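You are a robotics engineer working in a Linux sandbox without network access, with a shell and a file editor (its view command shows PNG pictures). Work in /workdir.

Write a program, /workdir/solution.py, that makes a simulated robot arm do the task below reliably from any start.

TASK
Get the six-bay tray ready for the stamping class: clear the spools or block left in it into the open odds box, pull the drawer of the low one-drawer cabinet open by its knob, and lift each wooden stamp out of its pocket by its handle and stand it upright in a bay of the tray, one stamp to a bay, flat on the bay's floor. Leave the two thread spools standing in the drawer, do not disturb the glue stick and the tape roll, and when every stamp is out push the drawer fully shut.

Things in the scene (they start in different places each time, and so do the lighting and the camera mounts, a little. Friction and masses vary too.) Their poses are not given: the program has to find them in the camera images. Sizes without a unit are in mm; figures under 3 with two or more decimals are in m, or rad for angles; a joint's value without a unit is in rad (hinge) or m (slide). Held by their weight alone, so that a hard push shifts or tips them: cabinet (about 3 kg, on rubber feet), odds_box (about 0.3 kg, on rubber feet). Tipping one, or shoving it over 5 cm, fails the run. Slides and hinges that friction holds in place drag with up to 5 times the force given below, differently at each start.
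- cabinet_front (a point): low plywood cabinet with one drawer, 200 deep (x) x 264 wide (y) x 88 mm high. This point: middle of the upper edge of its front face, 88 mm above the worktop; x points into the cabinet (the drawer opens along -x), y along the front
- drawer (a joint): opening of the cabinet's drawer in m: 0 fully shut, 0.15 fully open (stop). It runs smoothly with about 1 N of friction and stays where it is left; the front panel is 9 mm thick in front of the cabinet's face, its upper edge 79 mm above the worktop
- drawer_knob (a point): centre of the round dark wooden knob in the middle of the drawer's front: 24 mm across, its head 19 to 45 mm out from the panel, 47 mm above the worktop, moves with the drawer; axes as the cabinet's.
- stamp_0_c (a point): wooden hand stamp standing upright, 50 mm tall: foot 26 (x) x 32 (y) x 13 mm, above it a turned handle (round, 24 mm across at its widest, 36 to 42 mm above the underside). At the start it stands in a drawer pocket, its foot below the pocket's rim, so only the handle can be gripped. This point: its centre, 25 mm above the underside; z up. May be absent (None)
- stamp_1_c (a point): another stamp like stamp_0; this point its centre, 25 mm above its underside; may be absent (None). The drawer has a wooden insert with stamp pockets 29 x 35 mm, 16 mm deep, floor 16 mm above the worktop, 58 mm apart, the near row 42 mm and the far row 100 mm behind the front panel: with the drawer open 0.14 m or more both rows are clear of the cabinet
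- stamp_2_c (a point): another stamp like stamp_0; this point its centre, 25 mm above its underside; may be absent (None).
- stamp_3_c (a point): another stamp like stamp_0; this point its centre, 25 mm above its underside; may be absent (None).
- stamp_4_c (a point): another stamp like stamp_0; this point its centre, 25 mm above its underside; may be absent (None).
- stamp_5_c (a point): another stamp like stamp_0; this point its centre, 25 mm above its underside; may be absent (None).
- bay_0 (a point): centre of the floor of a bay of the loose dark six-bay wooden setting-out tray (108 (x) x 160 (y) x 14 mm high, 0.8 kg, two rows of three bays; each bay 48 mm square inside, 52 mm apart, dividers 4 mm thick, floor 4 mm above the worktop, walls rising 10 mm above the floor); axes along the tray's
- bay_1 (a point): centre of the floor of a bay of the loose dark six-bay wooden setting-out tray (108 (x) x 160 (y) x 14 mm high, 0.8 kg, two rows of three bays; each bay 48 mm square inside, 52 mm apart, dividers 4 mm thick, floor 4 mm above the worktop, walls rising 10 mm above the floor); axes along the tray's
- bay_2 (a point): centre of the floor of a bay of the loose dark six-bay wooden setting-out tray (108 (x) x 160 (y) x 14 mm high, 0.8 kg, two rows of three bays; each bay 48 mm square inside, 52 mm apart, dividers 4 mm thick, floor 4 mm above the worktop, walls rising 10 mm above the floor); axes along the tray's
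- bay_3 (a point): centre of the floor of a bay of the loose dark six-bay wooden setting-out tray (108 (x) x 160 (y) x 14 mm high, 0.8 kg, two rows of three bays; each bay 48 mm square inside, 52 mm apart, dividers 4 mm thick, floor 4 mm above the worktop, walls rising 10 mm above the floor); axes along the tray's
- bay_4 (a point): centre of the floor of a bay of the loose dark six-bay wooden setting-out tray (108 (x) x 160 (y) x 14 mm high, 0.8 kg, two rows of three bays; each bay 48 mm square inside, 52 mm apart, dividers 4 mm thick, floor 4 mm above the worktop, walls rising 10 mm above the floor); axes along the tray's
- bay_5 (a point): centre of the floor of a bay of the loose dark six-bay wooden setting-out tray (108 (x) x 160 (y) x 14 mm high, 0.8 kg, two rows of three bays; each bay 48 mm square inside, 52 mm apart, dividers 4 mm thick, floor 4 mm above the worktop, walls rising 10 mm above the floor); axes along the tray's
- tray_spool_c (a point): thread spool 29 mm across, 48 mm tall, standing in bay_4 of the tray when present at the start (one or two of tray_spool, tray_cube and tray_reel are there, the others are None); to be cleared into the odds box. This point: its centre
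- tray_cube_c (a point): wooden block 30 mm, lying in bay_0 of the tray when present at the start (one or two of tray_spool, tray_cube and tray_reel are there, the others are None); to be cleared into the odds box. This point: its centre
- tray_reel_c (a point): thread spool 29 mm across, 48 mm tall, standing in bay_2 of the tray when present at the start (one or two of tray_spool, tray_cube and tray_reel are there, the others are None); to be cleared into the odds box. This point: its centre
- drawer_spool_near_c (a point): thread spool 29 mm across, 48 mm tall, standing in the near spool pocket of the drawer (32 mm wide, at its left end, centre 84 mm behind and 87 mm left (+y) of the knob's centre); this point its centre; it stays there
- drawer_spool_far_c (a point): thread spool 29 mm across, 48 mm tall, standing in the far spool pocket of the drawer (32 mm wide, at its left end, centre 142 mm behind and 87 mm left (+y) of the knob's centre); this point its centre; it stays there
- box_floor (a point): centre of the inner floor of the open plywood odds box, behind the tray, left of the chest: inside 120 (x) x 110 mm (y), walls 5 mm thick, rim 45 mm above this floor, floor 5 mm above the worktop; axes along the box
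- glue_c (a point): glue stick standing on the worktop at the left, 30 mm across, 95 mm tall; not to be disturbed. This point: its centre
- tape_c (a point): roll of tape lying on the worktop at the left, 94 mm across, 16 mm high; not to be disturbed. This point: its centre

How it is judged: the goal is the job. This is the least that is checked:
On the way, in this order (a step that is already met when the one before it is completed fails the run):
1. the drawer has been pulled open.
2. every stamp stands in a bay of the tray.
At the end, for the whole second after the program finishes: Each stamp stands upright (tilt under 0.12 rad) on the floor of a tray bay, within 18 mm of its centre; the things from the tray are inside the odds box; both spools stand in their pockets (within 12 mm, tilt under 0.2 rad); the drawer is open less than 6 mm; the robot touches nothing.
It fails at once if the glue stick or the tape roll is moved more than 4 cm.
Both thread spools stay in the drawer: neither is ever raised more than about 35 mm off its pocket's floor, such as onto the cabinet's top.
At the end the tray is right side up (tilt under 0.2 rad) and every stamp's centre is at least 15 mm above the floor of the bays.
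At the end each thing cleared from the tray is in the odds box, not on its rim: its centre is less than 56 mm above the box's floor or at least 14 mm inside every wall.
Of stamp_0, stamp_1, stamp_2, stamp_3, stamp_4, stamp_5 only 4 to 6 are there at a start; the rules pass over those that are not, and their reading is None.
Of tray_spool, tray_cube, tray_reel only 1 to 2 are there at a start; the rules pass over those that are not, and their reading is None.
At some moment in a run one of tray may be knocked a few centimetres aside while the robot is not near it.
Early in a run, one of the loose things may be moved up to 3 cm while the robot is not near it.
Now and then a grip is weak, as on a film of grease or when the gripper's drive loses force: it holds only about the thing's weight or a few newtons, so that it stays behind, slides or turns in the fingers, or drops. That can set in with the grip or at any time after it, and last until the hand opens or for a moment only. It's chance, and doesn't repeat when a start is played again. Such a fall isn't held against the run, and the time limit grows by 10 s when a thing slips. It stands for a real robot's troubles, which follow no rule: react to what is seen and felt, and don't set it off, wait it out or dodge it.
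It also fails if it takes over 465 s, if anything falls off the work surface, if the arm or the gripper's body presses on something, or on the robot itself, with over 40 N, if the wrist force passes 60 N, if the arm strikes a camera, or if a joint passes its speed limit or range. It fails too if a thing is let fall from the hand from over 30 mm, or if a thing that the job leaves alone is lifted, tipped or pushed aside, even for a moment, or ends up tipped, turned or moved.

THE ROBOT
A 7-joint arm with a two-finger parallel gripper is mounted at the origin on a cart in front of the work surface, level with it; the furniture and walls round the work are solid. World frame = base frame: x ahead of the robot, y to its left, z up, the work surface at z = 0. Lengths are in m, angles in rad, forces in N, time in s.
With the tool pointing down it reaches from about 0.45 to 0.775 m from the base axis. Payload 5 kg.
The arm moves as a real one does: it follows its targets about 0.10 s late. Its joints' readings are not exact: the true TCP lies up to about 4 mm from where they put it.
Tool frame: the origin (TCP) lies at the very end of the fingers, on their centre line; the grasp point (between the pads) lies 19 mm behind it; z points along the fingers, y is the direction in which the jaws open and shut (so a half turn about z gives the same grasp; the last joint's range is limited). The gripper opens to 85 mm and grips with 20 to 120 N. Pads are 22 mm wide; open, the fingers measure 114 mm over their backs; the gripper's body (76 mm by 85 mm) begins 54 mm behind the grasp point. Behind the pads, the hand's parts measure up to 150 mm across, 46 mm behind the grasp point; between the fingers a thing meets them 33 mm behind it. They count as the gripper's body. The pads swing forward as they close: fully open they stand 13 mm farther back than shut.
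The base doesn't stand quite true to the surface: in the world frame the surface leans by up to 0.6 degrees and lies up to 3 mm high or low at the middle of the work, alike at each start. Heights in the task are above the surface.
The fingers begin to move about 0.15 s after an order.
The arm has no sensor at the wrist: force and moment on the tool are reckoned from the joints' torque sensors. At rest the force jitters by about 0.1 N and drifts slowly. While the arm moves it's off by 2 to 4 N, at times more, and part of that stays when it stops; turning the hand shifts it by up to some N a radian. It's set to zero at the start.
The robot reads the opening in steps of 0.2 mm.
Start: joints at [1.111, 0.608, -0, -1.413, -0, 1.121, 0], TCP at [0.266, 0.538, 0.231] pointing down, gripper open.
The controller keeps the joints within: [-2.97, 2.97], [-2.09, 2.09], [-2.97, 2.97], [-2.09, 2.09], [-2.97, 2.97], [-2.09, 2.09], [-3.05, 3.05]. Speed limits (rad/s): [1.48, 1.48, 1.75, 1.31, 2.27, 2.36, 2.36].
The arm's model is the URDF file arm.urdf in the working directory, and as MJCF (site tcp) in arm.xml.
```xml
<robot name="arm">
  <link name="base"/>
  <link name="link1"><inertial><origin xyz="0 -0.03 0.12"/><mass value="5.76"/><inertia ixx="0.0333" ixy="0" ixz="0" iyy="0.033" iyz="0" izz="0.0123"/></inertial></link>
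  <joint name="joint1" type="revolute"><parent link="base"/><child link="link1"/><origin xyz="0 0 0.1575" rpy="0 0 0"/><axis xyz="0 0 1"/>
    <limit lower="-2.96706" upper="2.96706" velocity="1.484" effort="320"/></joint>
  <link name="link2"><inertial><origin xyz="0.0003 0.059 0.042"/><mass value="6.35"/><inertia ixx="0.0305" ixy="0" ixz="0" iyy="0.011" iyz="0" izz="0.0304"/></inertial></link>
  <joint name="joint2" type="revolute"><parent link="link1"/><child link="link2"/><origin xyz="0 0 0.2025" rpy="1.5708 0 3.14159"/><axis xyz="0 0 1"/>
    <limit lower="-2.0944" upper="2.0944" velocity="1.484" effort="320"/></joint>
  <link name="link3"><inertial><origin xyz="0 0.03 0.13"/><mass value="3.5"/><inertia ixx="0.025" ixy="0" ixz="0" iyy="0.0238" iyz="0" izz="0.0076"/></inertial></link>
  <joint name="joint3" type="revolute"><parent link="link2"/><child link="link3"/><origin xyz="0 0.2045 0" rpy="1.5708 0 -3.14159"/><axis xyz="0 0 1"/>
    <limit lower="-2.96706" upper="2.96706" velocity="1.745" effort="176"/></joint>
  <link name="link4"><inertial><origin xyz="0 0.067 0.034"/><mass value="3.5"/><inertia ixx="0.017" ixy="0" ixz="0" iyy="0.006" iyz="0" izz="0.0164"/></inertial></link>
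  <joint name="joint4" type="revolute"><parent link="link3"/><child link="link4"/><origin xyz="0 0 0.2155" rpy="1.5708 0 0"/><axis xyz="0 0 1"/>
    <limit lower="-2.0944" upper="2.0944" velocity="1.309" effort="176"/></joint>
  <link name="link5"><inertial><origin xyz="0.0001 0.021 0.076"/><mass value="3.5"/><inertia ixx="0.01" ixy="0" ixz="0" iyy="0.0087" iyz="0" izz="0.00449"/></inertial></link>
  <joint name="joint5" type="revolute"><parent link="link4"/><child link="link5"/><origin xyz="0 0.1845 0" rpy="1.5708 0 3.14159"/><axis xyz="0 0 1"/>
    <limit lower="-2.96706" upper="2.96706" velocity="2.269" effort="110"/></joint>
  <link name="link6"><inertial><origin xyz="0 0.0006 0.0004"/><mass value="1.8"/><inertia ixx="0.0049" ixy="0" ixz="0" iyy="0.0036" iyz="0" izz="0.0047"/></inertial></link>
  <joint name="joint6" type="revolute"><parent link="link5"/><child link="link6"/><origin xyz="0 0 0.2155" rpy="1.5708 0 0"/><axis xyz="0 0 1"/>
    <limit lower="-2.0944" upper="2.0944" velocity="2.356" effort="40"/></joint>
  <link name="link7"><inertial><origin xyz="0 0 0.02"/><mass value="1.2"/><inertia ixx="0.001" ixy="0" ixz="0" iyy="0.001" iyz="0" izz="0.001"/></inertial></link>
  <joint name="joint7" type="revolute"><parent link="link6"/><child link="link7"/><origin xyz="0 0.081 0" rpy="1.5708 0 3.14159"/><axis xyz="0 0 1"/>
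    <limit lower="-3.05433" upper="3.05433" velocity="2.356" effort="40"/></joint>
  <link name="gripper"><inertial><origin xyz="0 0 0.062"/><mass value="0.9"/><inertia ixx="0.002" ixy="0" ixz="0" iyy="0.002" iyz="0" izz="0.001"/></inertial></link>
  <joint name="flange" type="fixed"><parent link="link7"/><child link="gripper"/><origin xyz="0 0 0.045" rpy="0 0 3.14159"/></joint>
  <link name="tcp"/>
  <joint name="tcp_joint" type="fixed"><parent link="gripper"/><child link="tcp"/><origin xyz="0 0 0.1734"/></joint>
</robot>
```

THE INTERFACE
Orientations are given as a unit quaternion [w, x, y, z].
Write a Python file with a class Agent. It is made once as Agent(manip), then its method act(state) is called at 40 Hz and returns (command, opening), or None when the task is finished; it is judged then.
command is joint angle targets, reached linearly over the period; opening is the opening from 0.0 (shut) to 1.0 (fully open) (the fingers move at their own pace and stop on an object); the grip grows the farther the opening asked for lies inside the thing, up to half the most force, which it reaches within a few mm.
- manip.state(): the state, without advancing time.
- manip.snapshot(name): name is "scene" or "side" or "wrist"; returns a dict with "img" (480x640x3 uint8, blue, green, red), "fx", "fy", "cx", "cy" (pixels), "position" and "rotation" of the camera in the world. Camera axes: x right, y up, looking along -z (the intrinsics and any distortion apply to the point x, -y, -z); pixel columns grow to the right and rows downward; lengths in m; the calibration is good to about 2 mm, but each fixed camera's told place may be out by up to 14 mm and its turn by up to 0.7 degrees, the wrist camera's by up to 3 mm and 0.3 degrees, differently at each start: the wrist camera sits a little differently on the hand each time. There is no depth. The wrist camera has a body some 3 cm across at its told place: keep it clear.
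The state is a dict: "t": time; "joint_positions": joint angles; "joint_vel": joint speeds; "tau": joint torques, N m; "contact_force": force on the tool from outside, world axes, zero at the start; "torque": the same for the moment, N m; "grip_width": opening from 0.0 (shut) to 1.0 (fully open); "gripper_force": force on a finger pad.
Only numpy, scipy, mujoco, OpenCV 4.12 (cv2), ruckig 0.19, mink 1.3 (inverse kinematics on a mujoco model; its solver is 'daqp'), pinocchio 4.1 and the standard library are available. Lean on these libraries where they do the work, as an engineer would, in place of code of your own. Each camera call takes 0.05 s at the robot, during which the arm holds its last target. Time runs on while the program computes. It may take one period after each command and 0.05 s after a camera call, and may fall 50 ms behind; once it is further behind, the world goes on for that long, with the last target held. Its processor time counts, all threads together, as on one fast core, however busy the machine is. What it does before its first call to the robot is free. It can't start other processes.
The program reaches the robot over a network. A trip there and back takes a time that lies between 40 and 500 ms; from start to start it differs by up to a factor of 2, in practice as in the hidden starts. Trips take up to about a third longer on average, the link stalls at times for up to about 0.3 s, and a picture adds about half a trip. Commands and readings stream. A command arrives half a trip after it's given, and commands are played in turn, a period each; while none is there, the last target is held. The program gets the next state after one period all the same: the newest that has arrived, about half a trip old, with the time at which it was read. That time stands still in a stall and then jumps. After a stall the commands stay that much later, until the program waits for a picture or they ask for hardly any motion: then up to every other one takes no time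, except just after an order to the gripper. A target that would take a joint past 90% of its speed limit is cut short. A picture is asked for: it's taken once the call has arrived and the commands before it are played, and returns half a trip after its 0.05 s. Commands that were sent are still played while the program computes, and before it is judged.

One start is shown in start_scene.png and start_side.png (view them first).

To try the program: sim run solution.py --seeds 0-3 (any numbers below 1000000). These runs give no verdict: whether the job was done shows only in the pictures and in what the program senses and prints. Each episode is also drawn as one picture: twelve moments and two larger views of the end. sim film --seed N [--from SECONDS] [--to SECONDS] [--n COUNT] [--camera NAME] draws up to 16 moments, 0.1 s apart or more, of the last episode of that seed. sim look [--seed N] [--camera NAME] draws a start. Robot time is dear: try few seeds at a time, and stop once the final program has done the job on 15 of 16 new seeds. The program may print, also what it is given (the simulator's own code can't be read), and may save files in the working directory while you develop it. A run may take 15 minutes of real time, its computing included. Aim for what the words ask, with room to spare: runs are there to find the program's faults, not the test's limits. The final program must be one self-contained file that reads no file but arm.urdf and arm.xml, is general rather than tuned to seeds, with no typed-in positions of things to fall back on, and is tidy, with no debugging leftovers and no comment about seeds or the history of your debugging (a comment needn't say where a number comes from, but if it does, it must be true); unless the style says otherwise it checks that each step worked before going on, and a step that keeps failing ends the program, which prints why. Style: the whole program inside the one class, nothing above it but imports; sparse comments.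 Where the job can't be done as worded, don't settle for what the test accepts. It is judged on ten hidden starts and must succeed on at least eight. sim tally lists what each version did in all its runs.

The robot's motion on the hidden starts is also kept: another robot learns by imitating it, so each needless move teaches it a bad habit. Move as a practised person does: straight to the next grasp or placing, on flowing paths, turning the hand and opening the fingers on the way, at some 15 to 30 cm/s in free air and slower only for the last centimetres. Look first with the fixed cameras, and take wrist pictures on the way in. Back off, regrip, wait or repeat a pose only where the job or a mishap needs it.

View /workdir/start_scene.png

View /workdir/start_side.png

```bash
cd /workdir; ls -la; cat arm.xml; sim --help; nproc; free -g; which python python3; python3 -V
```

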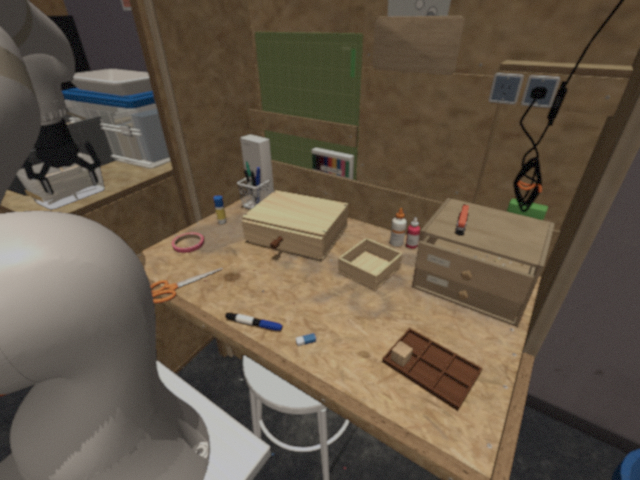

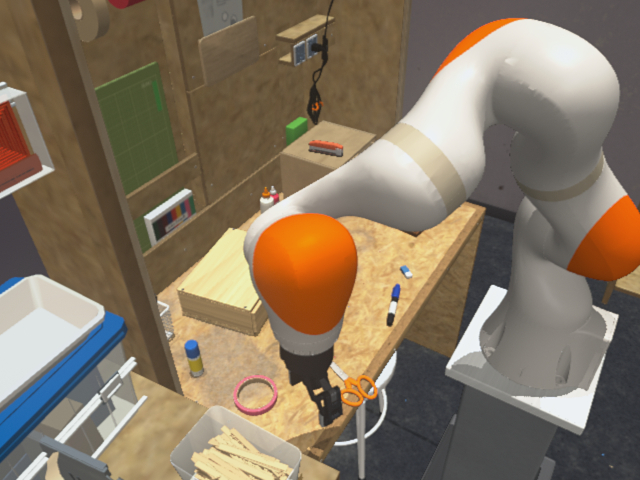

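```text
total 860
drwxr-xr-x  3 agent agent   4096 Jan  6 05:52 .
drwxr-xr-x 23 root  root    4096 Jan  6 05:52 ..
-rw-r--r--  1 agent agent   3293 Jan  1  1970 arm.urdf
-rw-r--r--  1 agent agent   2247 Jan  1  1970 arm.xml
drwxr-xr-x  2 agent agent   4096 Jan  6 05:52 pics
-rw-r--r--  1 agent agent 464272 Jan  1  1970 start_scene.png
-rw-r--r--  1 agent agent 390007 Jan  1  1970 start_side.png
<mujoco model="arm">
  <compiler angle="radian" eulerseq="XYZ"/>
  <worldbody>
    <body name="link1" pos="0 0 0.1575" euler="0 0 0">
      <joint name="joint1" axis="0 0 1" range="-2.96706 2.96706" armature="6.59"/>
      <inertial pos="0 -0.03 0.12" mass="5.76" fullinertia="0.0333 0.033 0.0123 0 0 0"/>
      <body name="link2" pos="0 0 0.2025" euler="1.5708 0 3.14159">
        <joint name="joint2" axis="0 0 1" range="-2.0944 2.0944" armature="6.58"/>
        <inertial pos="0.0003 0.059 0.042" mass="6.35" fullinertia="0.0305 0.011 0.0304 0 0 0"/>
        <body name="link3" pos="0 0.2045 0" euler="1.5708 0 -3.14159">
          <joint name="joint3" axis="0 0 1" range="-2.96706 2.96706" armature="3.12"/>
          <inertial pos="0 0.03 0.13" mass="3.5" fullinertia="0.025 0.0238 0.0076 0 0 0"/>
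          <body name="link4" pos="0 0 0.2155" euler="1.5708 0 0">
            <joint name="joint4" axis="0 0 1" range="-2.0944 2.0944" armature="3.12"/>
            <inertial pos="0 0.067 0.034" mass="3.5" fullinertia="0.017 0.006 0.0164 0 0 0"/>
            <body name="link5" pos="0 0.1845 0" euler="1.5708 0 3.14159">
              <joint name="joint5" axis="0 0 1" range="-2.96706 2.96706" armature="1.76"/>
              <inertial pos="0.0001 0.021 0.076" mass="3.5" fullinertia="0.01 0.0087 0.00449 0 0 0"/>
              <body name="link6" pos="0 0 0.2155" euler="1.5708 0 0">
                <joint name="joint6" axis="0 0 1" range="-2.0944 2.0944" armature="0.512"/>
                <inertial pos="0 0.0006 0.0004" mass="1.8" fullinertia="0.0049 0.0036 0.0047 0 0 0"/>
                <body name="link7" pos="0 0.081 0" euler="1.5708 0 3.14159">
                  <joint name="joint7" axis="0 0 1" range="-3.05433 3.05433" armature="0.504"/>
                  <inertial pos="0 0 0.02" mass="1.2" fullinertia="0.001 0.001 0.001 0 0 0"/>
                  <body name="gripper" pos="0 0 0.045" euler="0 0 3.14159">
                    <inertial pos="0 0 0.062" mass="0.9" diaginertia="0.002 0.002 0.001"/>
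                    <site name="tcp" pos="0 0 0.1734"/>
                  </body>
                </body>
              </body>
            </body>
          </body>
        </body>
      </body>
    </body>
  </worldbody>
</mujoco>usage: sim [-h] {run,look,film,tally} ...

positional arguments:
  {run,look,film,tally}

options:
  -h, --help            show this help message and exit
4
               total        used        free      shared  buff/cache   available
Mem:               7           0           6           0           0           7
Swap:              0           0           0
/bin/python
/bin/python3
Python 3.13.15
```

```bash
cd /workdir; for c in run look film tally; do sim $c --help; done; ls pics; python -c "import matplotlib; print('mpl')"; pip list 2>/dev/null | head -50
```

```bash
cd /workdir; time sim look --seed 1; sim look --seed 2 --camera wrist; ls pics
```

```text
usage: sim run [-h] [--seeds SEEDS] [--film] program

positional arguments:
  program

options:
  -h, --help     show this help message and exit
  --seeds SEEDS
  --film
usage: sim look [-h] [--seed SEED] [--camera CAMERA]

options:
  -h, --help       show this help message and exit
  --seed SEED
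  --camera CAMERA
usage: sim film [-h] [--seed SEED] [--from START] [--to STOP] [--n N]
                [--camera CAMERA]

options:
  -h, --help       show this help message and exit
  --seed SEED
  --from START
  --to STOP
  --n N
  --camera CAMERA
usage: sim tally [-h] [program]

positional arguments:
  program

options:
  -h, --help  show this help message and exit
Traceback (most recent call last):
  File "<string>", line 1, in <module>
    import matplotlib; print('mpl')
    ^^^^^^^^^^^^^^^^^
ModuleNotFoundError: No module named 'matplotlib'
```

```text
picture: /workdir/pics/look_1.png
picture: /workdir/pics/look_2.png
look_1.png
look_2.png

real	0m5.507s
user	0m0.036s
sys	0m0.000s
```

View /workdir/pics/look_1.png

View /workdir/pics/look_2.png

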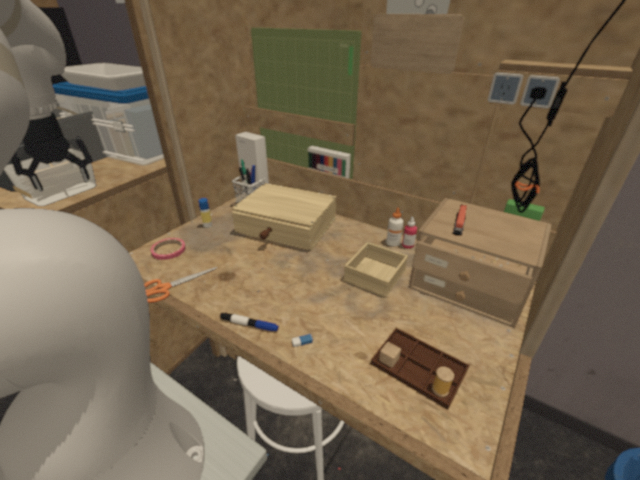

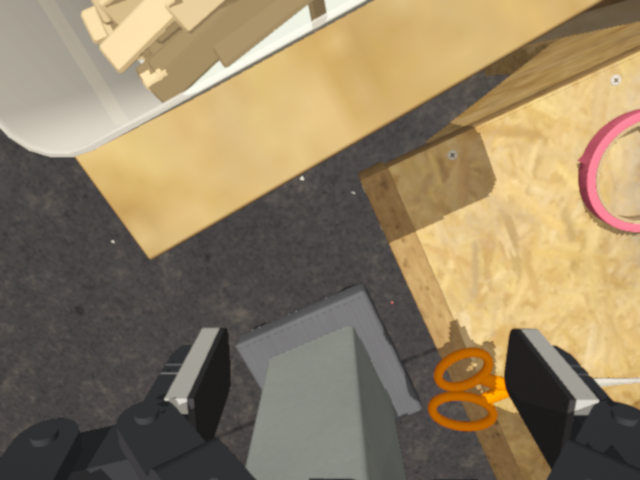

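```bash
cd /workdir; mkdir -p dev data; cat > dev/p0.py <<'E'
import numpy as np, pickle, time, os
class Agent:
    def __init__(s, m):
        s.m=m
    def act(s, st):
        print(st)
        d={'state':st}
        for n in ('scene','side','wrist'):
            t=s.m.state()['t']
            d[n]=s.m.snapshot(n)
            print(n,{k:(np.round(v,4).tolist() if k!='img' else v.shape) for k,v in d[n].items()}, s.m.state()['t']-t)
        fn='data/start_%d.pkl'%(time.time()*1000%1e8)
        pickle.dump(d,open(fn,'wb')); print(fn, os.getcwd())
        return None
E
time sim run dev/p0.py --seeds 0-3; ls data
```

```text
seed 0: ran (2.88 s)
  peaks (forces smoothed over 0.04 s; joint_speed as a share of its limit): {'wrist_N': 0.03, 'joint_speed': 0.0}
  printed:
    {'t': 0.0, 'joint_positions': array([ 1.11099592e+00,  6.07797813e-01,  8.12514843e-06, -1.41319795e+00,
           -1.31018302e-09,  1.12058980e+00,  8.09759669e-06]), 'joint_vel': array([-7.39055370e-04, -2.61073702e-04, -3.89413985e-04,  1.02352082e-04,
            7.40406183e-05,  1.28829025e-03, -6.04033380e-06]), 'tau': array([-2.49601219e-01, -5.80627431e+01, -5.45609489e-01,  2.38988994e+01,
           -6.55827780e-01,  9.79172842e-03,  3.85453909e-02]), 'contact_force': array([0., 0., 0.]), 'torque': array([-0.00217942, -0.00140973, -0.00327819]), 'gripper_force': 0.0, 'grip_width': 1.0011475409836064}
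    scene {'img': (480, 640, 3), 'fx': 351.8535, 'fy': 351.8535, 'cx': 316.2582, 'cy': 242.5552, 'position': [-0.0569, -0.4138, 0.5924], 'rotation': [0.7723, 0.4196, -0.2096, -0.4284]} 0.3583
    side {'img': (480, 640, 3), 'fx': 545.3396, 'fy': 545.3396, 'cx': 318.8289, 'cy': 245.7815, 'position': [-0.0312, 0.97, 0.9821], 'rotation': [-0.2494, -0.1211, 0.4115, 0.8682]} 0.5667
    wrist {'img': (480, 640, 3), 'fx': 476.2209, 'fy': 476.2209, 'cx': 329.2559, 'cy': 236.2748, 'position': [0.289, 0.6101, 0.3734], 'rotation': [0.9625, -0.1472, 0.0339, -0.2253]} 0.4666999999999999
    data/start_15537239.pkl /workdir
seed 1: ran (3.19 s)
  peaks (forces smoothed over 0.04 s; joint_speed as a share of its limit): {'wrist_N': 0.03, 'joint_speed': 0.0}
  printed:
    {'t': 0.0, 'joint_positions': array([ 1.11100106e+00,  6.07802520e-01,  9.62917774e-07, -1.41320306e+00,
            1.44947019e-06,  1.12060339e+00, -2.05354707e-06]), 'joint_vel': array([-6.50319984e-04, -3.57175932e-05,  7.68311466e-04,  6.27306274e-04,
            1.50211672e-04,  8.27684316e-04,  1.67808461e-04]), 'tau': array([-2.43978331e-01, -5.80209035e+01, -5.25495652e-01,  2.39487048e+01,
           -6.18557565e-01,  2.58610789e-02,  3.78902948e-02]), 'contact_force': array([0., 0., 0.]), 'torque': array([ 0.00323495, -0.00740143,  0.00218979]), 'gripper_force': 0.0, 'grip_width': 1.0011475409836064}
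    scene {'img': (480, 640, 3), 'fx': 351.8535, 'fy': 351.8535, 'cx': 316.2582, 'cy': 242.5552, 'position': [-0.0373, -0.3931, 0.5873], 'rotation': [0.7767, 0.4193, -0.2194, -0.4157]} 0.4167
    side {'img': (480, 640, 3), 'fx': 545.3396, 'fy': 545.3396, 'cx': 318.8289, 'cy': 245.7815, 'position': [-0.0133, 0.9742, 1.0062], 'rotation': [-0.2428, -0.1129, 0.4085, 0.8726]} 0.6665999999999999
    wrist {'img': (480, 640, 3), 'fx': 476.2209, 'fy': 476.2209, 'cx': 329.2559, 'cy': 236.2748, 'position': [0.289, 0.6101, 0.3734], 'rotation': [0.9625, -0.1472, 0.0339, -0.2253]} 0.625
    data/start_15537827.pkl /workdir
seed 2: ran (2.57 s)
  peaks (forces smoothed over 0.04 s; joint_speed as a share of its limit): {'wrist_N': 0.03, 'joint_speed': 0.0}
  printed:
    {'t': 0.0, 'joint_positions': array([ 1.11100797e+00,  6.07802696e-01,  4.26601097e-06, -1.41319842e+00,
           -4.13807991e-06,  1.12060751e+00,  1.36910908e-06]), 'joint_vel': array([ 2.46028808e-04,  2.06393753e-04,  4.76791007e-04, -3.40034208e-04,
            7.53024713e-05,  5.18059916e-04, -1.97672458e-05]), 'tau': array([-2.50356022e-01, -5.80593075e+01, -5.88028292e-01,  2.38984430e+01,
           -6.44365366e-01,  1.26313248e-02, -6.71078759e-03]), 'contact_force': array([0., 0., 0.]), 'torque': array([ 0.00081471,  0.00425041, -0.00231493]), 'gripper_force': 0.0, 'grip_width': 1.0011475409836064}
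    scene {'img': (480, 640, 3), 'fx': 351.8535, 'fy': 351.8535, 'cx': 316.2582, 'cy': 242.5552, 'position': [-0.0641, -0.4076, 0.5931], 'rotation': [0.7794, 0.4145, -0.2181, -0.4162]} 0.2833
    side {'img': (480, 640, 3), 'fx': 545.3396, 'fy': 545.3396, 'cx': 318.8289, 'cy': 245.7815, 'position': [-0.0061, 0.9741, 1.0027], 'rotation': [-0.2498, -0.1295, 0.4051, 0.8699]} 0.42500000000000004
    wrist {'img': (480, 640, 3), 'fx': 476.2209, 'fy': 476.2209, 'cx': 329.2559, 'cy': 236.2748, 'position': [0.289, 0.6101, 0.3734], 'rotation': [0.9625, -0.1472, 0.0339, -0.2253]} 0.42499999999999993
    data/start_15536836.pkl /workdir
seed 3: ran (2.57 s)
  peaks (forces smoothed over 0.04 s; joint_speed as a share of its limit): {'wrist_N': 0.03, 'joint_speed': 0.0}
  printed:
    {'t': 0.0, 'joint_positions': array([ 1.11100299e+00,  6.07801772e-01, -8.63524738e-07, -1.41319901e+00,
            8.36161675e-06,  1.12060068e+00,  2.98855061e-06]), 'joint_vel': array([-7.07195935e-05,  3.26155666e-04, -6.61220171e-06, -1.98748865e-04,
           -2.18686798e-04, -2.13987547e-06, -9.89004252e-05]), 'tau': array([-2.07877889e-01, -5.80414405e+01, -5.66184281e-01,  2.38602329e+01,
           -6.45453120e-01,  3.69160979e-02,  4.66224052e-02]), 'contact_force': array([0., 0., 0.]), 'torque': array([-0.002153  , -0.00299306, -0.00457691]), 'gripper_force': 0.0, 'grip_width': 1.0011475409836064}
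    scene {'img': (480, 640, 3), 'fx': 351.8535, 'fy': 351.8535, 'cx': 316.2582, 'cy': 242.5552, 'position': [-0.0519, -0.3941, 0.5979], 'rotation': [0.7892, 0.4153, -0.2222, -0.3941]} 0.3083
    side {'img': (480, 640, 3), 'fx': 545.3396, 'fy': 545.3396, 'cx': 318.8289, 'cy': 245.7815, 'position': [-0.0317, 0.9752, 1.0009], 'rotation': [-0.2769, -0.1156, 0.4115, 0.8606]} 0.4084
    wrist {'img': (480, 640, 3), 'fx': 476.2209, 'fy': 476.2209, 'cx': 329.2559, 'cy': 236.2748, 'position': [0.289, 0.6101, 0.3734], 'rotation': [0.9625, -0.1472, 0.0339, -0.2253]} 0.3833000000000001
    data/start_15537188.pkl /workdir
4 run
start_15536836.pkl
start_15537188.pkl
start_15537239.pkl
start_15537827.pkl

real	0m8.373s
user	0m0.028s
sys	0m0.008s
```

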